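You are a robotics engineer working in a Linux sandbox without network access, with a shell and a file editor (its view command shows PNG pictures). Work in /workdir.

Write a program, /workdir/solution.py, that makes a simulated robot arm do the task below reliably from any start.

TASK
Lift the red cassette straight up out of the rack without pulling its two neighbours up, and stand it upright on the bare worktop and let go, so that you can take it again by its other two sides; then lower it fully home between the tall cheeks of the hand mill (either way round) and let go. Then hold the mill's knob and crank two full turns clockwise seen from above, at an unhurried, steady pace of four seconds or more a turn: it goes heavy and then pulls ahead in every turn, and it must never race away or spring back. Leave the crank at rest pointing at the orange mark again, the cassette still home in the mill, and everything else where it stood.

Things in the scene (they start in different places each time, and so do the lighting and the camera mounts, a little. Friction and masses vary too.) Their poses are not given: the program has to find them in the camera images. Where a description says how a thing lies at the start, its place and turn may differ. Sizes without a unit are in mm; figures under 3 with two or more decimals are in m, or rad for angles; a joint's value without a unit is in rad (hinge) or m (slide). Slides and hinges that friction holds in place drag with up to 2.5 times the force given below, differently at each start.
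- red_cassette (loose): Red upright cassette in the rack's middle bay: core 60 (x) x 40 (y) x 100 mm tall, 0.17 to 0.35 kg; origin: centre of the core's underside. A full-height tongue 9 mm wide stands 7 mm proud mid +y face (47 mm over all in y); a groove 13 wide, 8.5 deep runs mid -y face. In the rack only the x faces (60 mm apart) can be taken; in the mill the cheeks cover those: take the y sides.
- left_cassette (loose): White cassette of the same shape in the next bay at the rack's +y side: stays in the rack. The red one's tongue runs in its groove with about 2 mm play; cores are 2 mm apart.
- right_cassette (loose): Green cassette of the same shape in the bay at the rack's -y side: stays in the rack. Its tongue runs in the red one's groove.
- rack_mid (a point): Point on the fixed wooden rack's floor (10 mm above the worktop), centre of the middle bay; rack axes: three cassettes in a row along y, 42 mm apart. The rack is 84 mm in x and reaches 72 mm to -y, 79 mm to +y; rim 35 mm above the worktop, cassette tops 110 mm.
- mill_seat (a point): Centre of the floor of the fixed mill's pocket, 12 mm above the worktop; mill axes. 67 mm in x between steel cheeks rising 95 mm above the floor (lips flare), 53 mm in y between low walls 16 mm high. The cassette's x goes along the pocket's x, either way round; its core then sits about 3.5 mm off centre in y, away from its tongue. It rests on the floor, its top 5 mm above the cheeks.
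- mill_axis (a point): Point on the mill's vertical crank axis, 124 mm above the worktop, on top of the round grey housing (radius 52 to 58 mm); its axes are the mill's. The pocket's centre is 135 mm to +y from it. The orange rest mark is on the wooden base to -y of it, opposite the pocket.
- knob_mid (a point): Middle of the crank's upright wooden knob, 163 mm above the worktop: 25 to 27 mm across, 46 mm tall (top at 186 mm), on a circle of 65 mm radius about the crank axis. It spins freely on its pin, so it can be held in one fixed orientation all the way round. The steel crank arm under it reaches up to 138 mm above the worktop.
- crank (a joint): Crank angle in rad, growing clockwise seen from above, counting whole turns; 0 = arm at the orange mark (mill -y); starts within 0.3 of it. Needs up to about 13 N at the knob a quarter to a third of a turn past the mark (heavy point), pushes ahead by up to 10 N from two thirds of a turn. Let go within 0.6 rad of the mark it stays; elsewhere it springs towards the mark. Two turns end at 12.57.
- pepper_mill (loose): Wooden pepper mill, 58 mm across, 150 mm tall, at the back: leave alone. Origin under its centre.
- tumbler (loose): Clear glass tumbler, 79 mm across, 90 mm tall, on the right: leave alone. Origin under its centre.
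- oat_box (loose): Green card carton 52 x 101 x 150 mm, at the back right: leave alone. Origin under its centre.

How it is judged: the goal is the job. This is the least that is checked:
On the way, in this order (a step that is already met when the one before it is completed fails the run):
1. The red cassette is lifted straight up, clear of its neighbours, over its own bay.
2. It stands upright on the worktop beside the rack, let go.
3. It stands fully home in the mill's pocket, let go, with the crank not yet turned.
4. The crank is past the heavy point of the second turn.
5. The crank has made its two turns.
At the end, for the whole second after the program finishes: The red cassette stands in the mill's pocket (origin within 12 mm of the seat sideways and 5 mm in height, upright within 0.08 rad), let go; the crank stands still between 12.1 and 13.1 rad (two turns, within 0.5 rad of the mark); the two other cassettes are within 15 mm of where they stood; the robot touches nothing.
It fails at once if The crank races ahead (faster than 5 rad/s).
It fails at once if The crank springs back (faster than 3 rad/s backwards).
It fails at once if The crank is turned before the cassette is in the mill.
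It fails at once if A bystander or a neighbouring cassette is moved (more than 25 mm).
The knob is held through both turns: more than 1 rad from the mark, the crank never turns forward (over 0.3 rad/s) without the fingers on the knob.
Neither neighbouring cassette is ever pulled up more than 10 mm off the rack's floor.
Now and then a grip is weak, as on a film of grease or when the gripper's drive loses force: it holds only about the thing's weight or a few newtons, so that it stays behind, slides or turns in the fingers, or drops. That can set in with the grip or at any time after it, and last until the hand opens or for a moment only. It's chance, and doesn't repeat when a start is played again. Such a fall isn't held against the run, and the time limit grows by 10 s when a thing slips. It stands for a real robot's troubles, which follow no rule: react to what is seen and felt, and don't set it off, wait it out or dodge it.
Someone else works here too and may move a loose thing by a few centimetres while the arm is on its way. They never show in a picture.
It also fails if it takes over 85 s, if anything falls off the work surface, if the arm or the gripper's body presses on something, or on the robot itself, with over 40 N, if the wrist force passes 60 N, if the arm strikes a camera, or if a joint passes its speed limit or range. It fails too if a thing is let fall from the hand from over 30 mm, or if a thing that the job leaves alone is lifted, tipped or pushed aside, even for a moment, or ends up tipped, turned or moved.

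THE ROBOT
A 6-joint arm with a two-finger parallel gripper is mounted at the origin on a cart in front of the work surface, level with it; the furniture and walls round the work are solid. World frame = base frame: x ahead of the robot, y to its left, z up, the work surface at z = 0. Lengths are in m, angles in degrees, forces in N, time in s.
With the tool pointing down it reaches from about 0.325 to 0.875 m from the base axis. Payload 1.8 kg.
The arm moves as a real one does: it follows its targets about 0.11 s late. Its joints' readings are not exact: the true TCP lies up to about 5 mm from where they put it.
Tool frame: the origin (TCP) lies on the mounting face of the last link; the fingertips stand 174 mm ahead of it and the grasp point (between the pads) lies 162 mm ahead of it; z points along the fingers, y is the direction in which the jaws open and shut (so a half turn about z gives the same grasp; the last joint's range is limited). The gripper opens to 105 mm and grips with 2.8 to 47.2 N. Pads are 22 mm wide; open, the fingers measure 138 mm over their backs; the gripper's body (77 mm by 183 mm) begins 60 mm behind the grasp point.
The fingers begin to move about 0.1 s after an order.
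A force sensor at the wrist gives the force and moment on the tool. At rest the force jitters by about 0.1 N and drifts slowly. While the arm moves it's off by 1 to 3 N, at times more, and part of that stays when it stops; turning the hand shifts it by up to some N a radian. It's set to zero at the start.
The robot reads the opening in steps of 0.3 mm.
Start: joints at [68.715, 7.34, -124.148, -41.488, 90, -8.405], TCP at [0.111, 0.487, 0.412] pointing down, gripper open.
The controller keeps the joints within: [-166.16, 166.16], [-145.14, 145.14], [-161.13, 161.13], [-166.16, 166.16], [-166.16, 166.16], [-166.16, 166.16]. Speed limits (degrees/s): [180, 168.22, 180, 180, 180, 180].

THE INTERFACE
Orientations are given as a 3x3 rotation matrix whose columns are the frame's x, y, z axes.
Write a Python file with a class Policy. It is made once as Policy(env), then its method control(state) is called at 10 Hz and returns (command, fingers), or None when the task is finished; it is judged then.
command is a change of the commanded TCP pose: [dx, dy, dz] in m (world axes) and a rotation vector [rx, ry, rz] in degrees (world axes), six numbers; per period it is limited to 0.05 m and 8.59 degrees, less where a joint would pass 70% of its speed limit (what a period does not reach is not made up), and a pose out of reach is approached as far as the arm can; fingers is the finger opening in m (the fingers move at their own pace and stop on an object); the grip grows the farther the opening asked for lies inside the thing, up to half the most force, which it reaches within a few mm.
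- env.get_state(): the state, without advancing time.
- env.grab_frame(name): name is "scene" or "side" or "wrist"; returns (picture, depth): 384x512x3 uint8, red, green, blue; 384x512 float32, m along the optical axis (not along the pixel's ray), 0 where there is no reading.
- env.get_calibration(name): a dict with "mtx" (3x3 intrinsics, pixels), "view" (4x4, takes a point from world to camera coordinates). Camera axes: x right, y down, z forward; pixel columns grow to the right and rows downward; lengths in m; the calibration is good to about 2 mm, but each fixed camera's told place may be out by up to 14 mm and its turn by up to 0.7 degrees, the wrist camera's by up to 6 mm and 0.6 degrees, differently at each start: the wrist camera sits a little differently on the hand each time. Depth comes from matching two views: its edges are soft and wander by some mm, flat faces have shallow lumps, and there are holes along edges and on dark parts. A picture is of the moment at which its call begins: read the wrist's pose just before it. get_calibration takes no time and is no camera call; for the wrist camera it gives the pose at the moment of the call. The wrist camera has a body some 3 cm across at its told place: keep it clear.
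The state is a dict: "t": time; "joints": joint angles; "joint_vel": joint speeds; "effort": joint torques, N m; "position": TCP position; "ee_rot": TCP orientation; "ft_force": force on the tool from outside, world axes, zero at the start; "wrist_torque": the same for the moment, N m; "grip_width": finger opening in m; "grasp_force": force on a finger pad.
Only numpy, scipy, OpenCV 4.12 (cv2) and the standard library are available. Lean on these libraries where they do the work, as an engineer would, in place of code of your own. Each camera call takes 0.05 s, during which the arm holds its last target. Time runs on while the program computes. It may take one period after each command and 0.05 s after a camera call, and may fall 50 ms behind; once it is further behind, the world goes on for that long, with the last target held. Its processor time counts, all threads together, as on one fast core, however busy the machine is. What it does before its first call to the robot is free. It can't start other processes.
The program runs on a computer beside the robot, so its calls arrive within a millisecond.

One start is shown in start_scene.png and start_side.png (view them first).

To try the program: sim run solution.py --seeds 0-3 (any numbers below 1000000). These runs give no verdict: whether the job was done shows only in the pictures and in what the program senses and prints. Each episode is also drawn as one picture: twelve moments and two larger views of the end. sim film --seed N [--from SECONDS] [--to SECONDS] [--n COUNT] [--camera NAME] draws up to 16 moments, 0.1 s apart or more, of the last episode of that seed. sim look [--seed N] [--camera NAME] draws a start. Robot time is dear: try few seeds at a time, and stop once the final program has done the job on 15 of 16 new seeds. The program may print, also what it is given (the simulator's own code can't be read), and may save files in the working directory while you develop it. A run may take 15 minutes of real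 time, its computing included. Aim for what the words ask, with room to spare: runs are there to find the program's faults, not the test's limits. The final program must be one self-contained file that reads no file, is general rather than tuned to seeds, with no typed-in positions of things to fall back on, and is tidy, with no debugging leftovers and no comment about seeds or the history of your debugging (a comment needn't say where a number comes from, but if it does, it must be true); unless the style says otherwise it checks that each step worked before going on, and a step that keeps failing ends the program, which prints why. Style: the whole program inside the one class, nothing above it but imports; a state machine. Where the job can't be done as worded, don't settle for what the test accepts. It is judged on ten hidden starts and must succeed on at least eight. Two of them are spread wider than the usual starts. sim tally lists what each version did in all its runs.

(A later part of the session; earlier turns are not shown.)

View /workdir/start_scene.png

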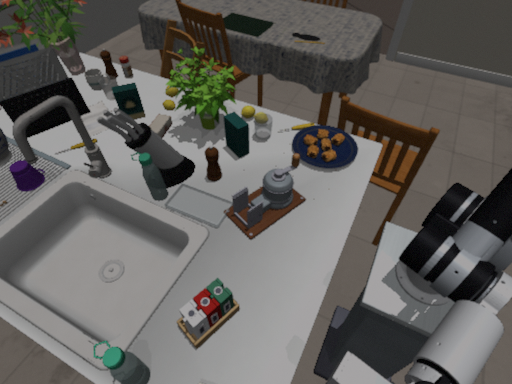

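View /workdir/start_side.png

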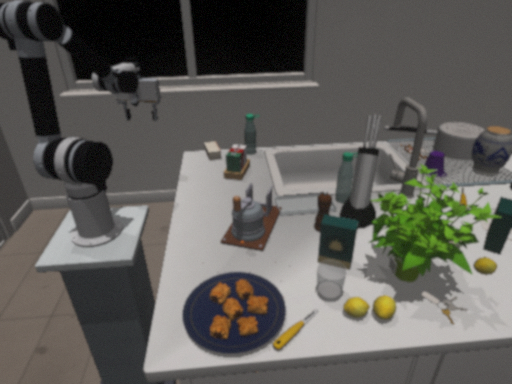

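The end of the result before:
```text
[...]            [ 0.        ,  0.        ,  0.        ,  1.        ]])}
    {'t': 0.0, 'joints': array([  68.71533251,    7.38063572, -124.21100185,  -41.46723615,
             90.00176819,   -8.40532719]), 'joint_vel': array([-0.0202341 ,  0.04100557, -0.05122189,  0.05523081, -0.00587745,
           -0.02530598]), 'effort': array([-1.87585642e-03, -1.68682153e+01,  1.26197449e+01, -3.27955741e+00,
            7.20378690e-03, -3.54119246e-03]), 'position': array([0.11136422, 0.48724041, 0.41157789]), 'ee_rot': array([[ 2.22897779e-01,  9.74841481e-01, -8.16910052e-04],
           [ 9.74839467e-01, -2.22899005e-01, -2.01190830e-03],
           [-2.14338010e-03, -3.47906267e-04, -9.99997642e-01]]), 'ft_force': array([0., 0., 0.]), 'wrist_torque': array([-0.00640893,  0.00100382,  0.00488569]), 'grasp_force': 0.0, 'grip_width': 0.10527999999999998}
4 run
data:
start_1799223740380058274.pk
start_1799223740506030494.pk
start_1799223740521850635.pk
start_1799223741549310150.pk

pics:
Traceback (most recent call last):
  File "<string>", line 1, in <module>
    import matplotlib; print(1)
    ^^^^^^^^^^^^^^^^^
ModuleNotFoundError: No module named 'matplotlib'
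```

```bash
cd /workdir; cat > vw.py <<'E'
import numpy as np, pickle, glob, cv2
def cloud(img,d,c):
    K=c['mtx'];T=np.linalg.inv(c['view'])
    v,u=np.mgrid[:384,:512]
    P=np.stack([(u-K[0,2])/K[0,0]*d,(v-K[1,2])/K[1,1]*d,d],-1)@T[:3,:3].T+T[:3,3]
    return P
def top(img,d,c,x0=0.1,x1=0.9,y0=-0.5,y1=0.7,r=0.002):
    P=cloud(img,d,c);m=(d>0)&(P[...,2]<0.3);p=P[m];col=img[m]
    o=np.argsort(p[:,2]);p=p[o];col=col[o]
    H=int((x1-x0)/r);W=int((y1-y0)/r)
    i=((x1-p[:,0])/r).astype(int);j=((y1-p[:,1])/r).astype(int)
    k=(i>=0)&(i<H-1)&(j>=0)&(j<W-1)
    im=np.zeros((H,W,3),np.uint8);z=np.zeros((H,W))-1
    for a in (0,1):
      for b in (0,1):
        im[i[k]+a,j[k]+b]=col[k];z[i[k]+a,j[k]+b]=p[k,2]
    zc=cv2.applyColorMap(np.clip((z+0.02)/0.22*255,0,255).astype(np.uint8),cv2.COLORMAP_TURBO);zc[z==-1]=0
    return im[...,::-1],zc
if __name__=='__main__':
    fs=sorted(glob.glob('data/start*'))
    D=[pickle.load(open(f,'rb')) for f in fs]
    cv2.imwrite('a.png',np.vstack([np.hstack([d[n][0][...,::-1] for n in ['scene','side','wrist']]) for d in D]))
    cv2.imwrite('b.png',np.vstack([np.hstack([*top(*d['scene']),top(*d['side'])[1]]) for d in D]))
    d=D[0];print(np.linalg.inv(d['wrist'][2]['view']));T=np.eye(4);T[:3,:3]=d['st']['ee_rot'];T[:3,3]=d['st']['position']
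    print(np.linalg.inv(T)@np.linalg.inv(d['wrist'][2]['view']))
    for n in ['scene','side']:print(np.linalg.inv(d[n][2]['view'])[:3,3])
E
python3 vw.py
```

View /workdir/a.png

View /workdir/b.png

```text
[[ 0.97488864 -0.21353018 -0.06322185  0.1134765 ]
 [-0.22268782 -0.93667934 -0.27026273  0.56335119]
 [-0.00150935  0.2775548  -0.96070862  0.39232024]
 [ 0.          0.          0.          1.        ]]
[[ 2.18876929e-04 -9.61302301e-01 -2.75495622e-01  7.47078880e-02]
 [ 9.99999302e-01  5.30250811e-04 -1.05575016e-03 -1.48991776e-02]
 [ 1.16097684e-03 -2.75495199e-01  9.61301746e-01  1.91027539e-02]
 [ 0.00000000e+00  0.00000000e+00  0.00000000e+00  1.00000000e+00]]
[0.24233325 0.60687304 0.88119988]
[ 0.44385973 -1.09178062  0.78766698]
```

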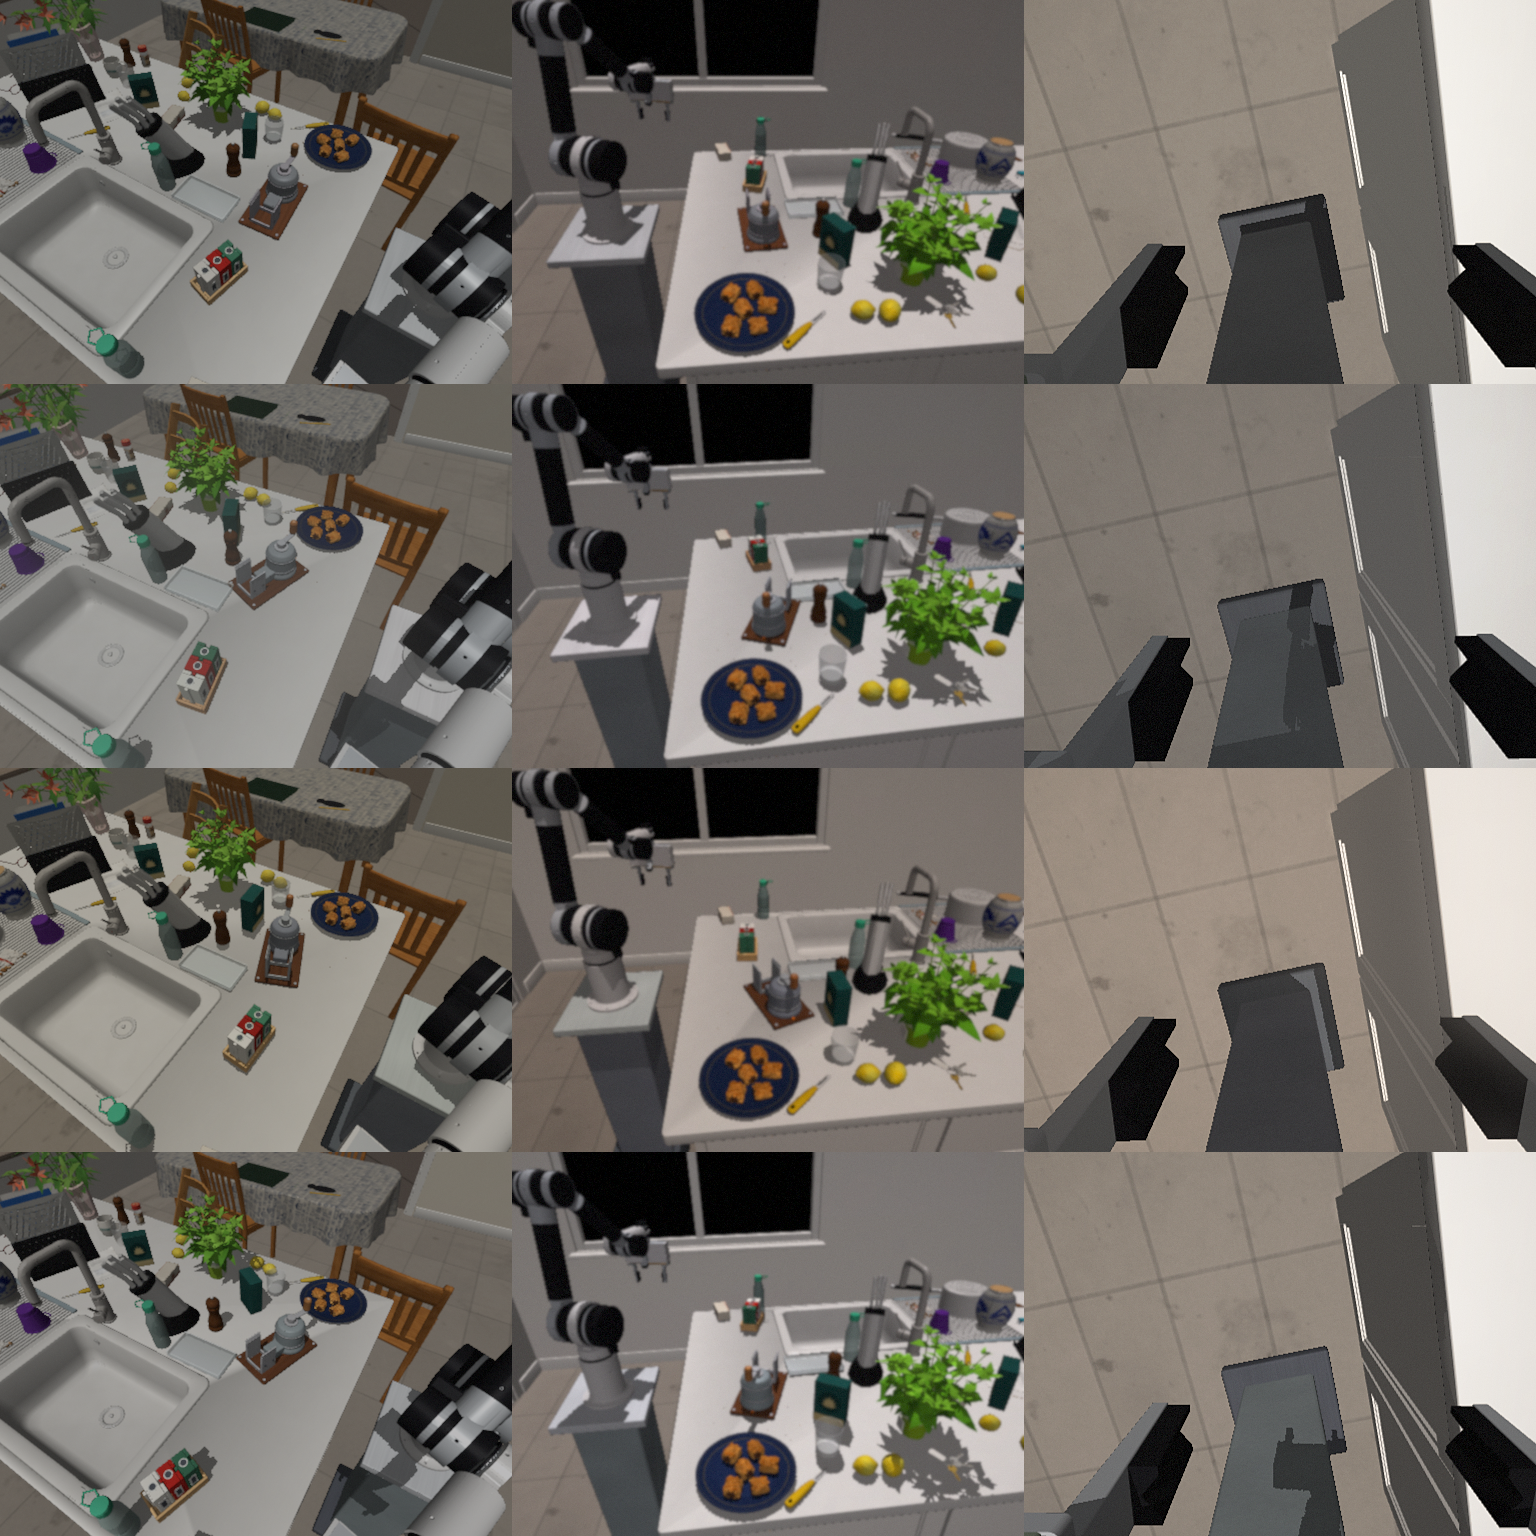

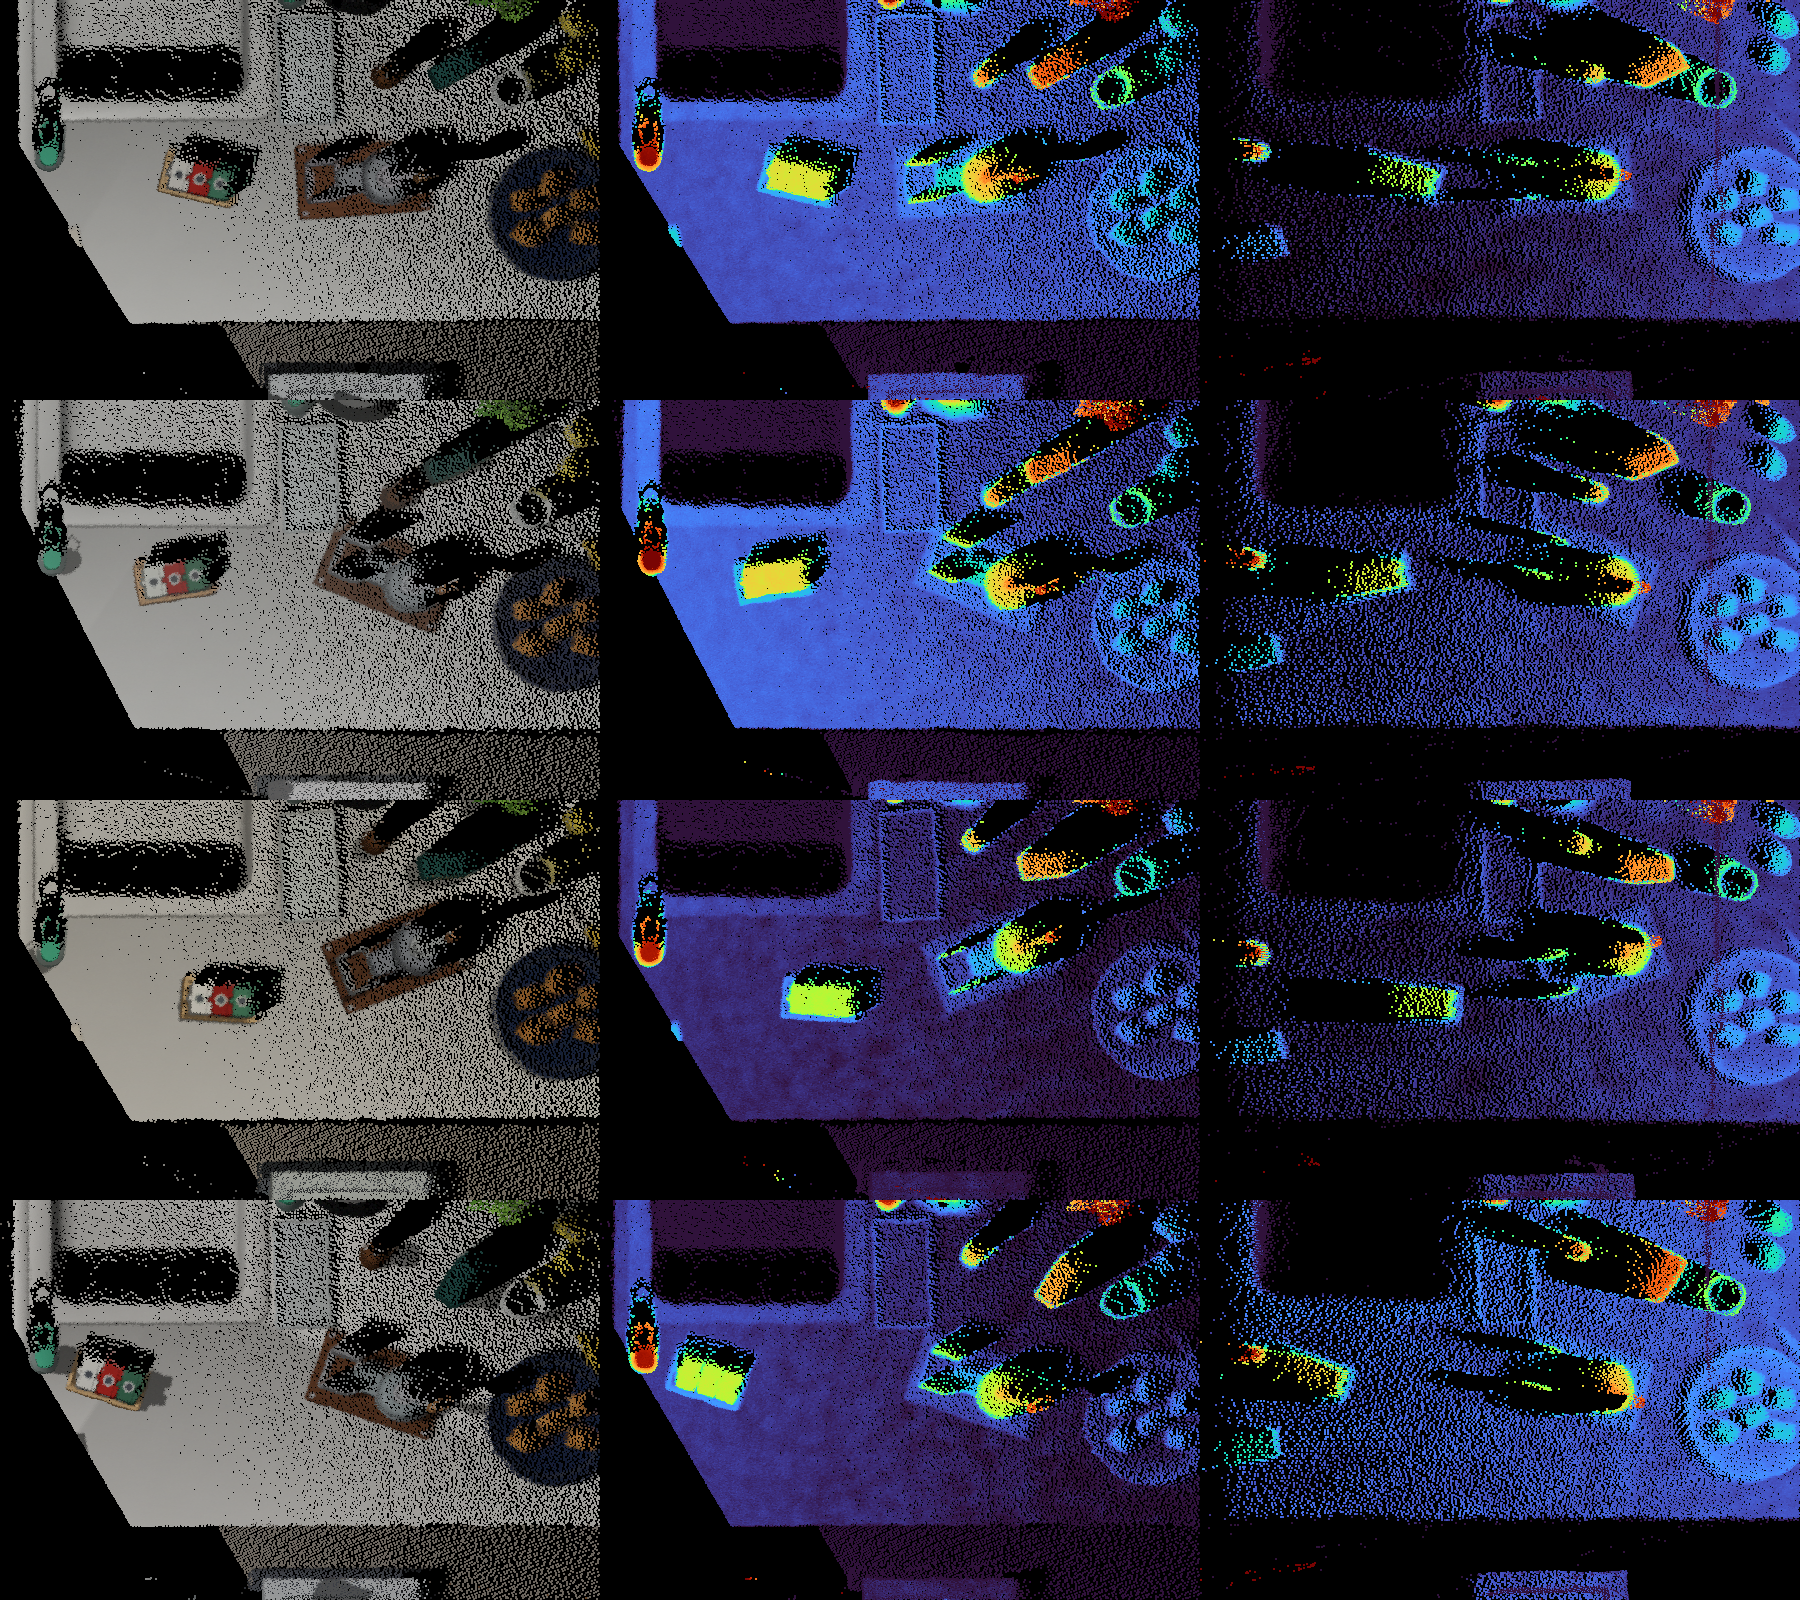

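```bash
cd /workdir; cat > probe2.py <<'E'
import numpy as np, pickle, time, cv2
from scipy.spatial.transform import Rotation as Ro
def Rd(h):
    c,s=np.cos(np.radians(h)),np.sin(np.radians(h)); return np.array([[c,s,0],[s,-c,0],[0,0,-1.]])
class Policy:
    def __init__(s, env):
        s.env=env; s.g=None; s.D=[]
    def control(s, st):
        s.st=st
        if s.g is None: s.p=st['position'].copy(); s.R=st['ee_rot'].copy(); s.g=s.run()
        return next(s.g,None)
    def go(s,p,h,w=0.105):
        p=np.array(p);R=Rd(h);rv=Ro.from_matrix(R@s.R.T).as_rotvec(degrees=True);dp=p-s.p
        n=int(max(np.linalg.norm(dp)/0.025,np.linalg.norm(rv)/5,3))+1
        a=np.diff(0.5-0.5*np.cos(np.linspace(0,np.pi,n+1)))
        for k in a: yield np.r_[dp*k,rv*k],w
        s.p=p;s.R=R
        for k in range(6):
            yield np.zeros(6),w
            print('  ',np.round((s.st['position']-p)*1e3,1),np.round(s.st['ft_force'],1),s.st['grip_width'])
        s.snap('wrist')
        print(p,h,s.st['joints'].round(1))
    def snap(s,n):
        st=s.env.get_state();c=s.env.get_calibration(n); s.D.append((*s.env.grab_frame(n),c,st))
    def run(s):
        s.snap('scene')
        img,d,c,_=s.D[0]
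        K=c['mtx'];T=np.linalg.inv(c['view']);v,u=np.mgrid[:384,:512]
        P=np.stack([(u-K[0,2])/K[0,0]*d,(v-K[1,2])/K[1,1]*d,d],-1)@T[:3,:3].T+T[:3,3]
        f=img.astype(float);m=(f[...,0]>2.5*f[...,1])&(f[...,0]>60)&(P[...,2]>0.08)&(P[...,2]<0.13)&(P[...,0]<0.7)&(P[...,0]>0.3)&(P[...,1]>0.1)
        r=np.median(P[m],0);print(r)
        yield from s.go([r[0],r[1],0.42],0)
        yield from s.go([r[0],r[1],0.42],-90)
        yield from s.go([r[0],r[1],0.33],-90,0.08)
        yield from s.go([r[0],r[1],0.42],-45,0.05)
        yield from s.go([0.53,-0.08,0.45],0,0.02)
        yield from s.go([0.53,-0.02,0.39],0)
        yield from s.go([0.53,-0.17,0.39],0)
        pickle.dump(s.D,open('data/p2_%d.pk'%int(r[1]*1000),'wb'))
E
sim run probe2.py --seeds 0-1; cat > v2.py <<'E'
from vw import *
for f in glob.glob('data/p2*'):
    D=pickle.load(open(f,'rb'))
    t=[]
    for img,d,c,st in D:
        z=cloud(img,d,c)[...,2];zc=cv2.applyColorMap(np.clip((z+0.02)/0.24*255,0,255).astype(np.uint8),cv2.COLORMAP_TURBO);zc[d==0]=0
        t.append(np.hstack([img[...,::-1],zc]));print(d[d>0].min())
    cv2.imwrite(f[5:-3]+'.png',np.vstack([np.hstack(t[i:i+2]) for i in range(0,8,2)]))
E
python3 v2.py; ls . pics
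```

```text
seed 0: stopped at 0.05 s: the program stopped with an error, or used up its computing time (0.05 s)
  peaks (forces smoothed over 0.04 s; joint_speed as a share of its limit): {'wrist_N': 0.0, 'joint_speed': 0.0}
  printed:
    numpy/_core/fromnumeric.py:3860: RuntimeWarning: Mean of empty slice.
      return _methods._mean(a, axis=axis, dtype=dtype,
    numpy/_core/_methods.py:136: RuntimeWarning: invalid value encountered in divide
      ret = um.true_divide(
    Traceback (most recent call last):
      File "/workdir/probe2.py", line 11, in control
        return next(s.g,None)
      File "/workdir/probe2.py", line 32, in run
        yield from s.go([r[0],r[1],0.42],0)
      File "/workdir/probe2.py", line 14, in go
        n=int(max(np.linalg.norm(dp)/0.025,np.linalg.norm(rv)/5,3))+1
          ~~~^^^^^^^^^^^^^^^^^^^^^^^^^^^^^^^^^^^^^^^^^^^^^^^^^^^^^^
    ValueError: cannot convert float NaN to integer
    [nan nan nan]
seed 1: ran (13.4 s)
  peaks (forces smoothed over 0.04 s; joint_speed as a share of its limit): {'wrist_N': 2.1, 'joint_speed': 0.51}
  printed:
    [0.49166419 0.25776785 0.09662967]
       [-1.4  0.3  0.8] [ 0.2  0.2 -0.2] 0.10495099999999999
       [-0.6  0.1  1. ] [-0.5  0.3  0.2] 0.10495099999999999
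       [-0.4  0.2  1.3] [-0.6  0.3 -0.1] 0.10495099999999999
       [-0.3  0.2  1.4] [-0.5  0.1 -0.1] 0.10495099999999999
       [-0.3  0.2  1.5] [-0.5  0.1 -0.1] 0.10495099999999999
       [-0.2  0.2  1.6] [-0.6  0.1  0.1] 0.10495099999999999
    [0.49166419 0.25776785 0.42      ] 0 [  20.1   13.6 -114.2  -37.9   90.    20.1]
       [0.2 0.3 0.3] [-0.7  0.8  0.2] 0.10495099999999999
       [0.2 0.3 0.3] [-0.6  0.8  0.1] 0.10495099999999999
       [0.2 0.3 0.3] [-0.5  0.7 -0.2] 0.10495099999999999
       [0.2 0.3 0.3] [-0.8  0.6 -0.1] 0.10495099999999999
       [0.2 0.4 0.3] [-0.6  0.8 -0.1] 0.10495099999999999
       [0.2 0.3 0.3] [-0.7  0.7 -0. ] 0.10495099999999999
    [0.49166419 0.25776785 0.42      ] -90 [  20.1   13.7 -114.1  -37.6   89.9  110.1]
       [2.5 1.2 3.2] [-0.3  0.7 -2.1] 0.07994699999999999
       [2.2 1.1 0.4] [-0.2  0.8  0.8] 0.07994699999999999
       [1.6 0.9 0.4] [-0.5  0.7 -0.2] 0.07994699999999999
       [ 1.   0.6 -0. ] [-0.6  1.  -0.1] 0.07994699999999999
       [0.6 0.5 0.5] [-0.6  0.7  0. ] 0.07994699999999999
       [0.4 0.4 1. ] [-0.8  0.8 -0.1] 0.07994699999999999
    [0.49166419 0.25776785 0.33      ] -90 [  20.1   24.3 -120.5  -54.7   89.9  110.1]
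       [-2.1 -0.5 -1.2] [-1.   0.5  0.2] 0.050008
       [-1.4 -0.3 -0.3] [-0.9  0.4 -0.2] 0.050008
       [-0.9 -0.1  0.5] [-0.8  0.1 -0.2] 0.050008
       [-0.6  0.   0.9] [-0.7  0.2  0. ] 0.050008
       [-0.4  0.1  1.2] [-0.8  0.4  0.2] 0.050008
       [-0.2  0.   1.4] [-0.8  0.4 -0. ] 0.050008
    [0.49166419 0.25776785 0.42      ] -45 [  20.1   13.6 -114.2  -37.8   89.9   65.1]
       [-1.4  0.5  3.4] [-0.4 -0.3  0.5] 0.020069
       [-0.9 -0.1  2.8] [-0.2  0.2  0.2] 0.020069
       [-0.6 -0.2  2. ] [-0.6  0.1  0.1] 0.020069
       [-0.3 -0.3  1.5] [-0.6  0.2  0. ] 0.020069
       [-0.2 -0.3  1.2] [-0.4  0.3  0.1] 0.020069
       [-0.1 -0.3  1.1] [-0.4  0.1  0.1] 0.020069
    [ 0.53 -0.08  0.45] 0 [ -16.5    8.3 -114.4  -32.9   90.   -16.4]
       [ 2.3 -5.8  2.9] [-0.3  1.1 -0.2] 0.08817199999999999
       [ 1.9 -2.8  0.9] [-0.  -0.   0.4] 0.102319
       [ 1.5 -2.   0.6] [-0.3  0.1  0. ] 0.10462199999999999
       [ 1.  -1.4 -0. ] [-0.3  0.1  0.1] 0.10495099999999999
       [ 0.8 -0.8 -0.3] [-0.1  0.1 -0. ] 0.10495099999999999
       [ 0.7 -0.3 -0.5] [-0.4  0.   0.2] 0.10495099999999999
    [ 0.53 -0.02  0.39] 0 [ -10.1   14.  -121.   -45.    90.   -10.1]
       [-1.4  5.5  2.6] [-0.6 -0.9  0.5] 0.10495099999999999
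       [-0.8  2.7  2. ] [-0.5 -0.2 -0.1] 0.10495099999999999
       [-0.4  2.1  1.8] [-0.4  0.1 -0. ] 0.10495099999999999
       [-0.1  1.5  1.6] [-0.6 -0.   0.2] 0.10495099999999999
       [-0.   1.   1.3] [-0.4 -0.1  0.1] 0.10495099999999999
       [0.  0.6 1.1] [-0.4  0.  -0. ] 0.10495099999999999
    [ 0.53 -0.17  0.39] 0 [ -25.3   16.9 -116.5  -43.6   90.1  -25.3]
seed 1 drawn, picture: /workdir/pics/film_6_1.png
2 run
0.34487575
0.08238367
0.08200538
0.07981572
0.0791811
0.07933059
0.081860945
0.08187728
.:
a.png
b.png
data
p2_257.png
pics
probe.py
probe2.py
start_scene.png
start_side.png
v2.py
vw.py

pics:
film_6_1.png
```

View /workdir/p2_257.png

View /workdir/pics/film_6_1.png

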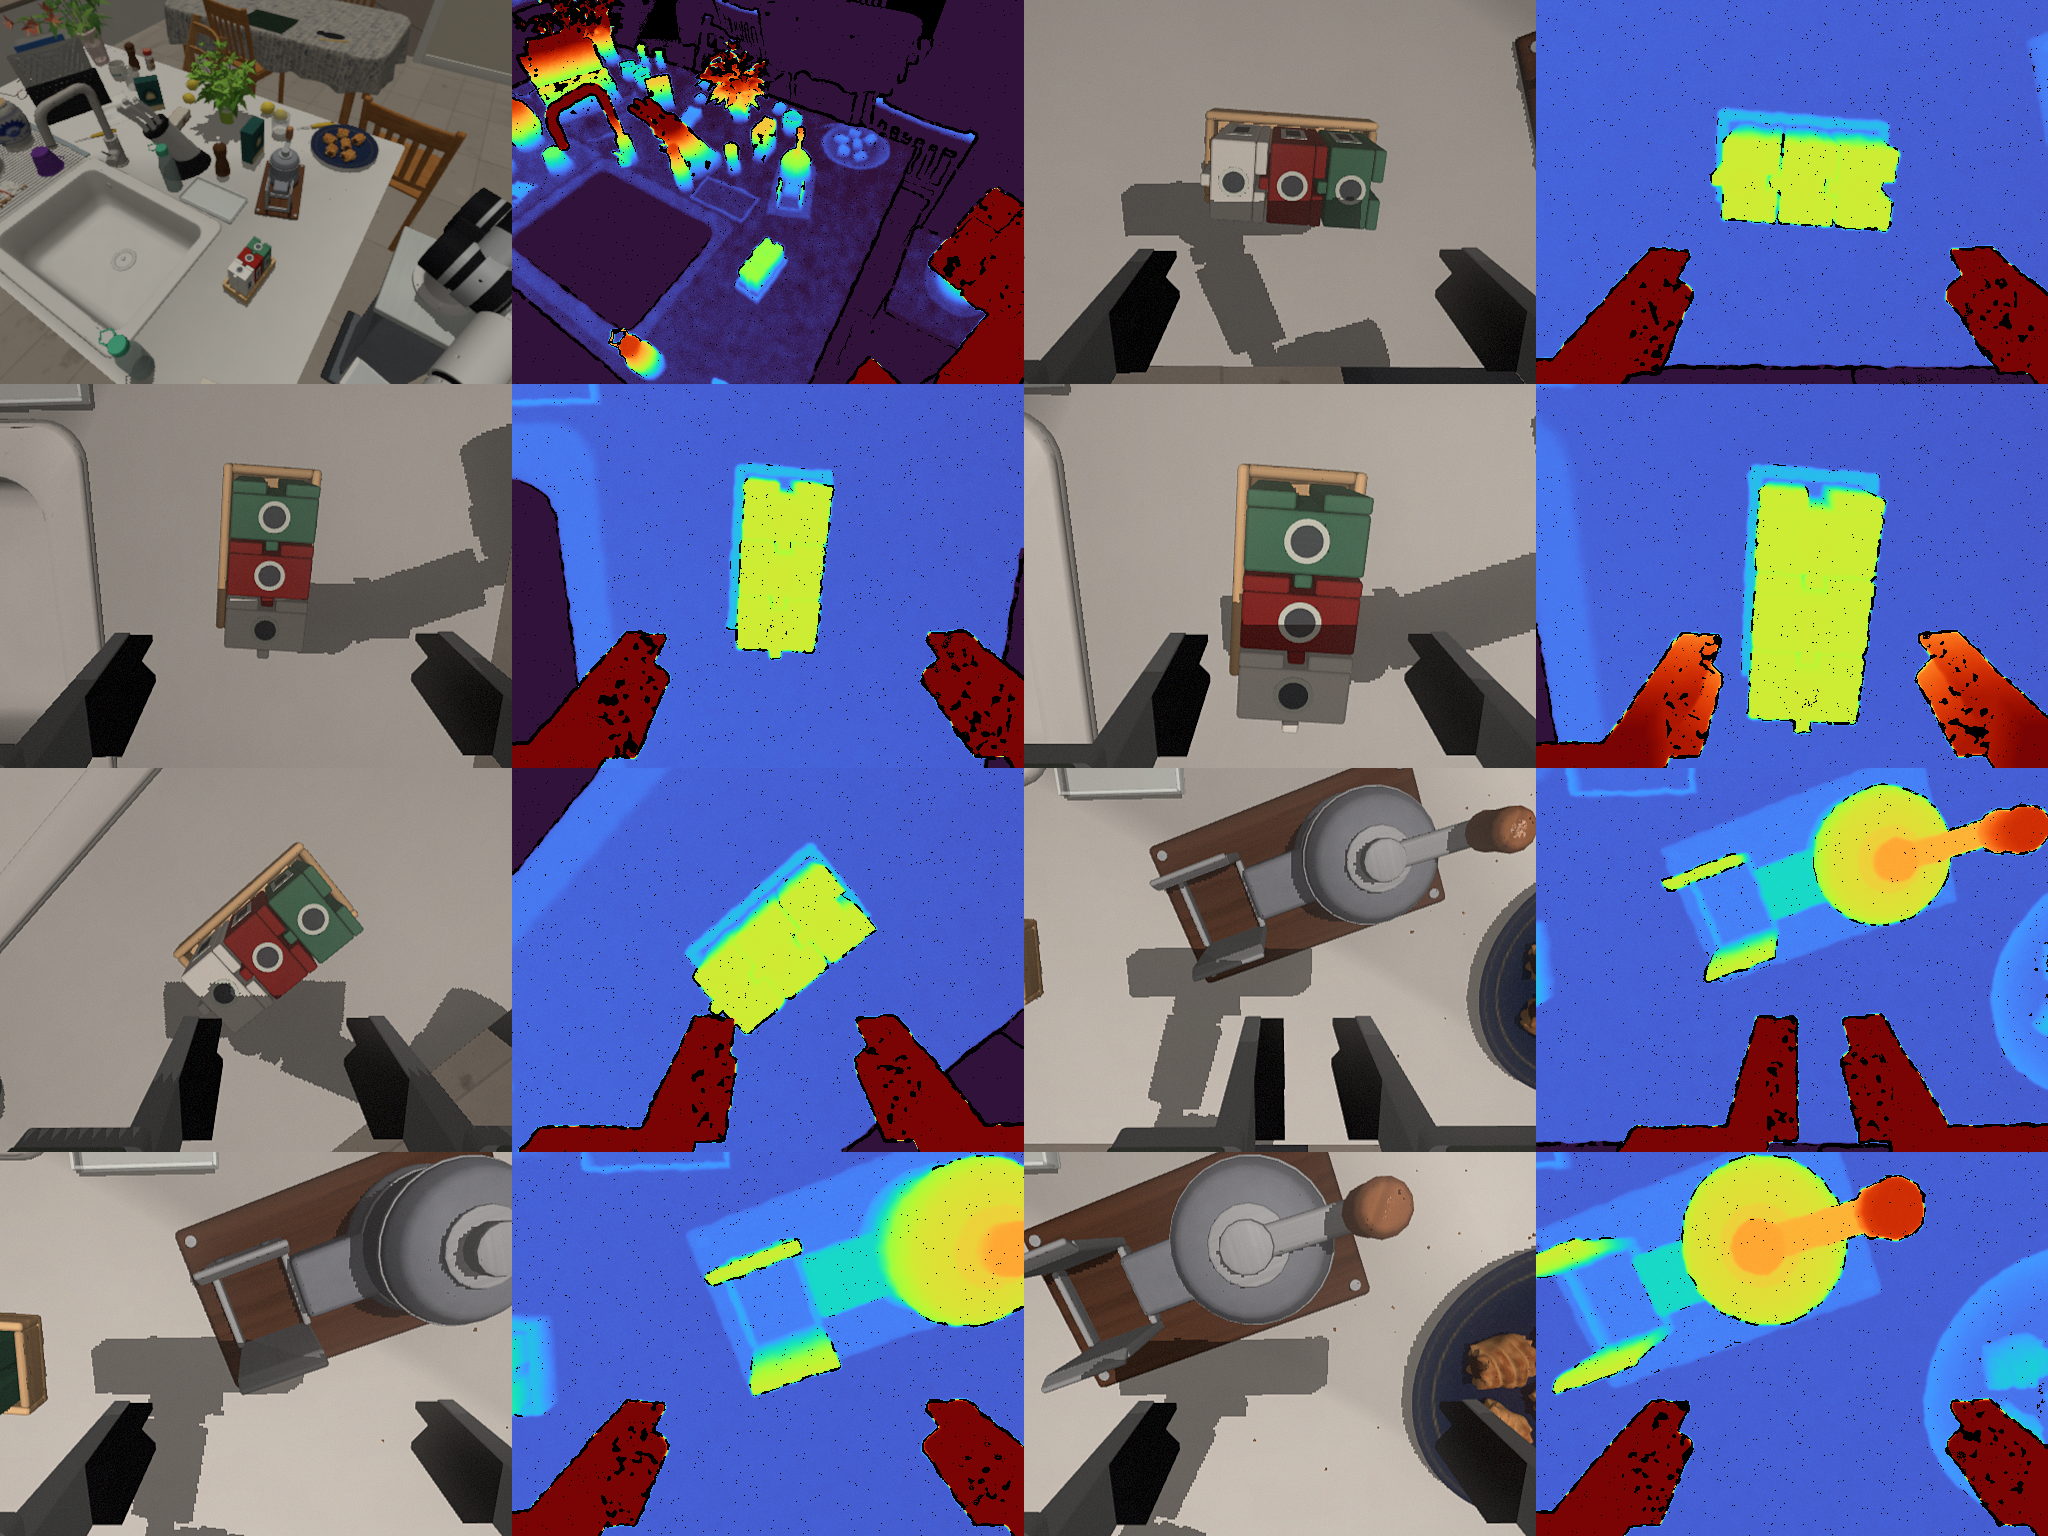

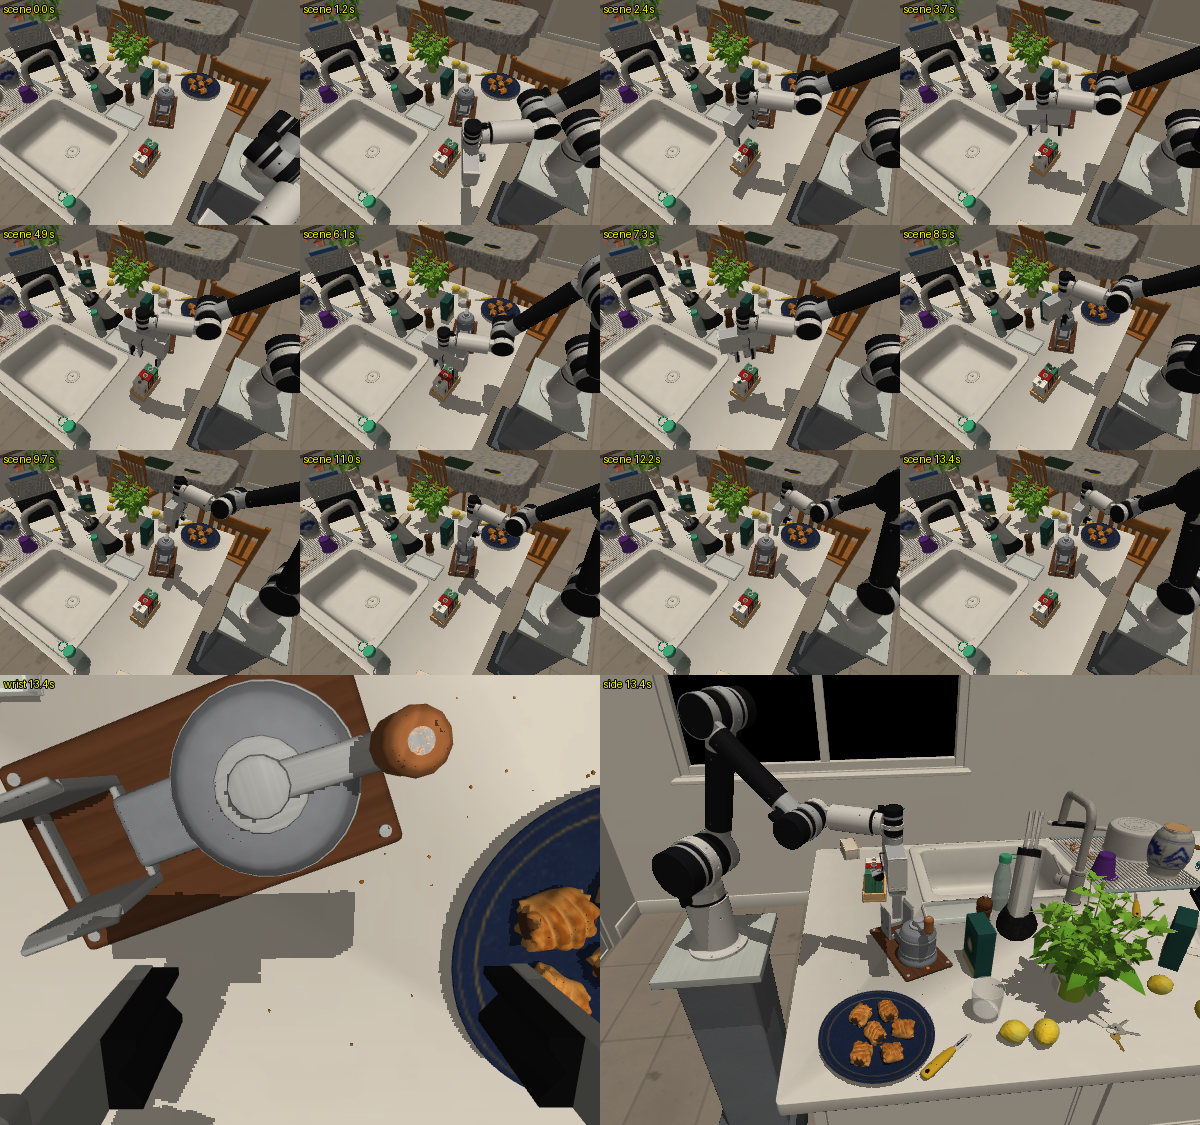

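```bash
cd /workdir; cat > v3.py <<'E'
from vw import *
np.set_printoptions(precision=4,suppress=True,linewidth=150)
D=pickle.load(open('data/p2_257.pk','rb'))
out=[]
for i,(img,d,c,st) in enumerate(D):
    P=cloud(img,d,c);m=(d>0)&(abs(P[...,2])<0.02);p=P[m]
    cen=np.median(p,0)
    for t in (.01,.004,.002,.002):
        A=np.c_[p[:,:2]-cen[:2],np.ones(len(p))];k=np.linalg.lstsq(A,p[:,2],rcond=None)[0];r=p[:,2]-A@k;p=p[abs(r)<t]
    print(i,'plane',k,r.std())
    h=P[...,2]-(P[...,:2]-cen[:2])@k[:2]-k[2]
    if 1<=i<=4:
        m=(d>0)&(abs(h-.11)<.006);print(' top',np.median(h[m]))
    if i==0:
        m=(d>0)&(np.hypot(P[...,0]-.58,P[...,1]-.6)<.08);print('bottle',np.percentile(h[m],99.5),P[m&(h>.17)].mean(0))
    if i>=5:
        m=(d>0)&(h>0.004)&(h<.2)
        a=np.radians(21);R=np.array([[np.cos(a),np.sin(a)],[-np.sin(a),np.cos(a)]])
        q=(P[m][:,:2]-[.585,-.14])@R.T;z=h[m];col=img[m][:,::-1]
        def pl(u,v,W,H):
            im=np.full((H,W,3),255,np.uint8);u=(u*2500).astype(int);v=(v*2500).astype(int);k=(u>=0)&(u<W)&(v>=0)&(v<H)
            im[::25]=225;im[:,::25]=225;im[::125]=160;im[:,::125]=160
            im[v[k],u[k]]=cv2.applyColorMap(np.clip(z/.2*255,0,255).astype(np.uint8),cv2.COLORMAP_TURBO)[k,0];return im
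        a=pl(.2-q[:,1],.1-q[:,0],800,500);b=pl(.2-q[:,1],.2-z,800,500)
        cc=pl(np.where(q[:,1]>.1,q[:,0]+.1,-1),.2-z,500,500)
        out.append(np.hstack([a,b,cc]))
cv2.imwrite('a.png',np.vstack(out))
cv2.imwrite('b.png',cv2.resize(np.hstack([D[3][0][60:384,180:420,::-1],D[6][0][0:324,150:420,::-1]]),None,fx=3,fy=3,interpolation=cv2.INTER_CUBIC))
E
python3 v3.py
```

View /workdir/a.png

View /workdir/b.png

```text
0 plane [ 0.0052  0.0055 -0.0135] 0.0010895472768029909
bottle 0.1995703112872502 [0.5941 0.6022 0.1814]
1 plane [0.0013 0.0054 0.0064] 0.0007725192805750456
 top 0.1096068290802879
2 plane [0.0088 0.0046 0.0062] 0.0007784282079336239
 top 0.10954984106236426
3 plane [0.0087 0.0051 0.0062] 0.0007206893002559635
 top 0.10959994558781372
4 plane [0.0051 0.0066 0.0066] 0.0007753202998869994
 top 0.10956890631426267
5 plane [0.0023 0.0022 0.0065] 0.0007872774470765822
6 plane [0.0028 0.002  0.0063] 0.0007363433619674434
7 plane [0.0025 0.0023 0.0063] 0.0007295010044234619
```

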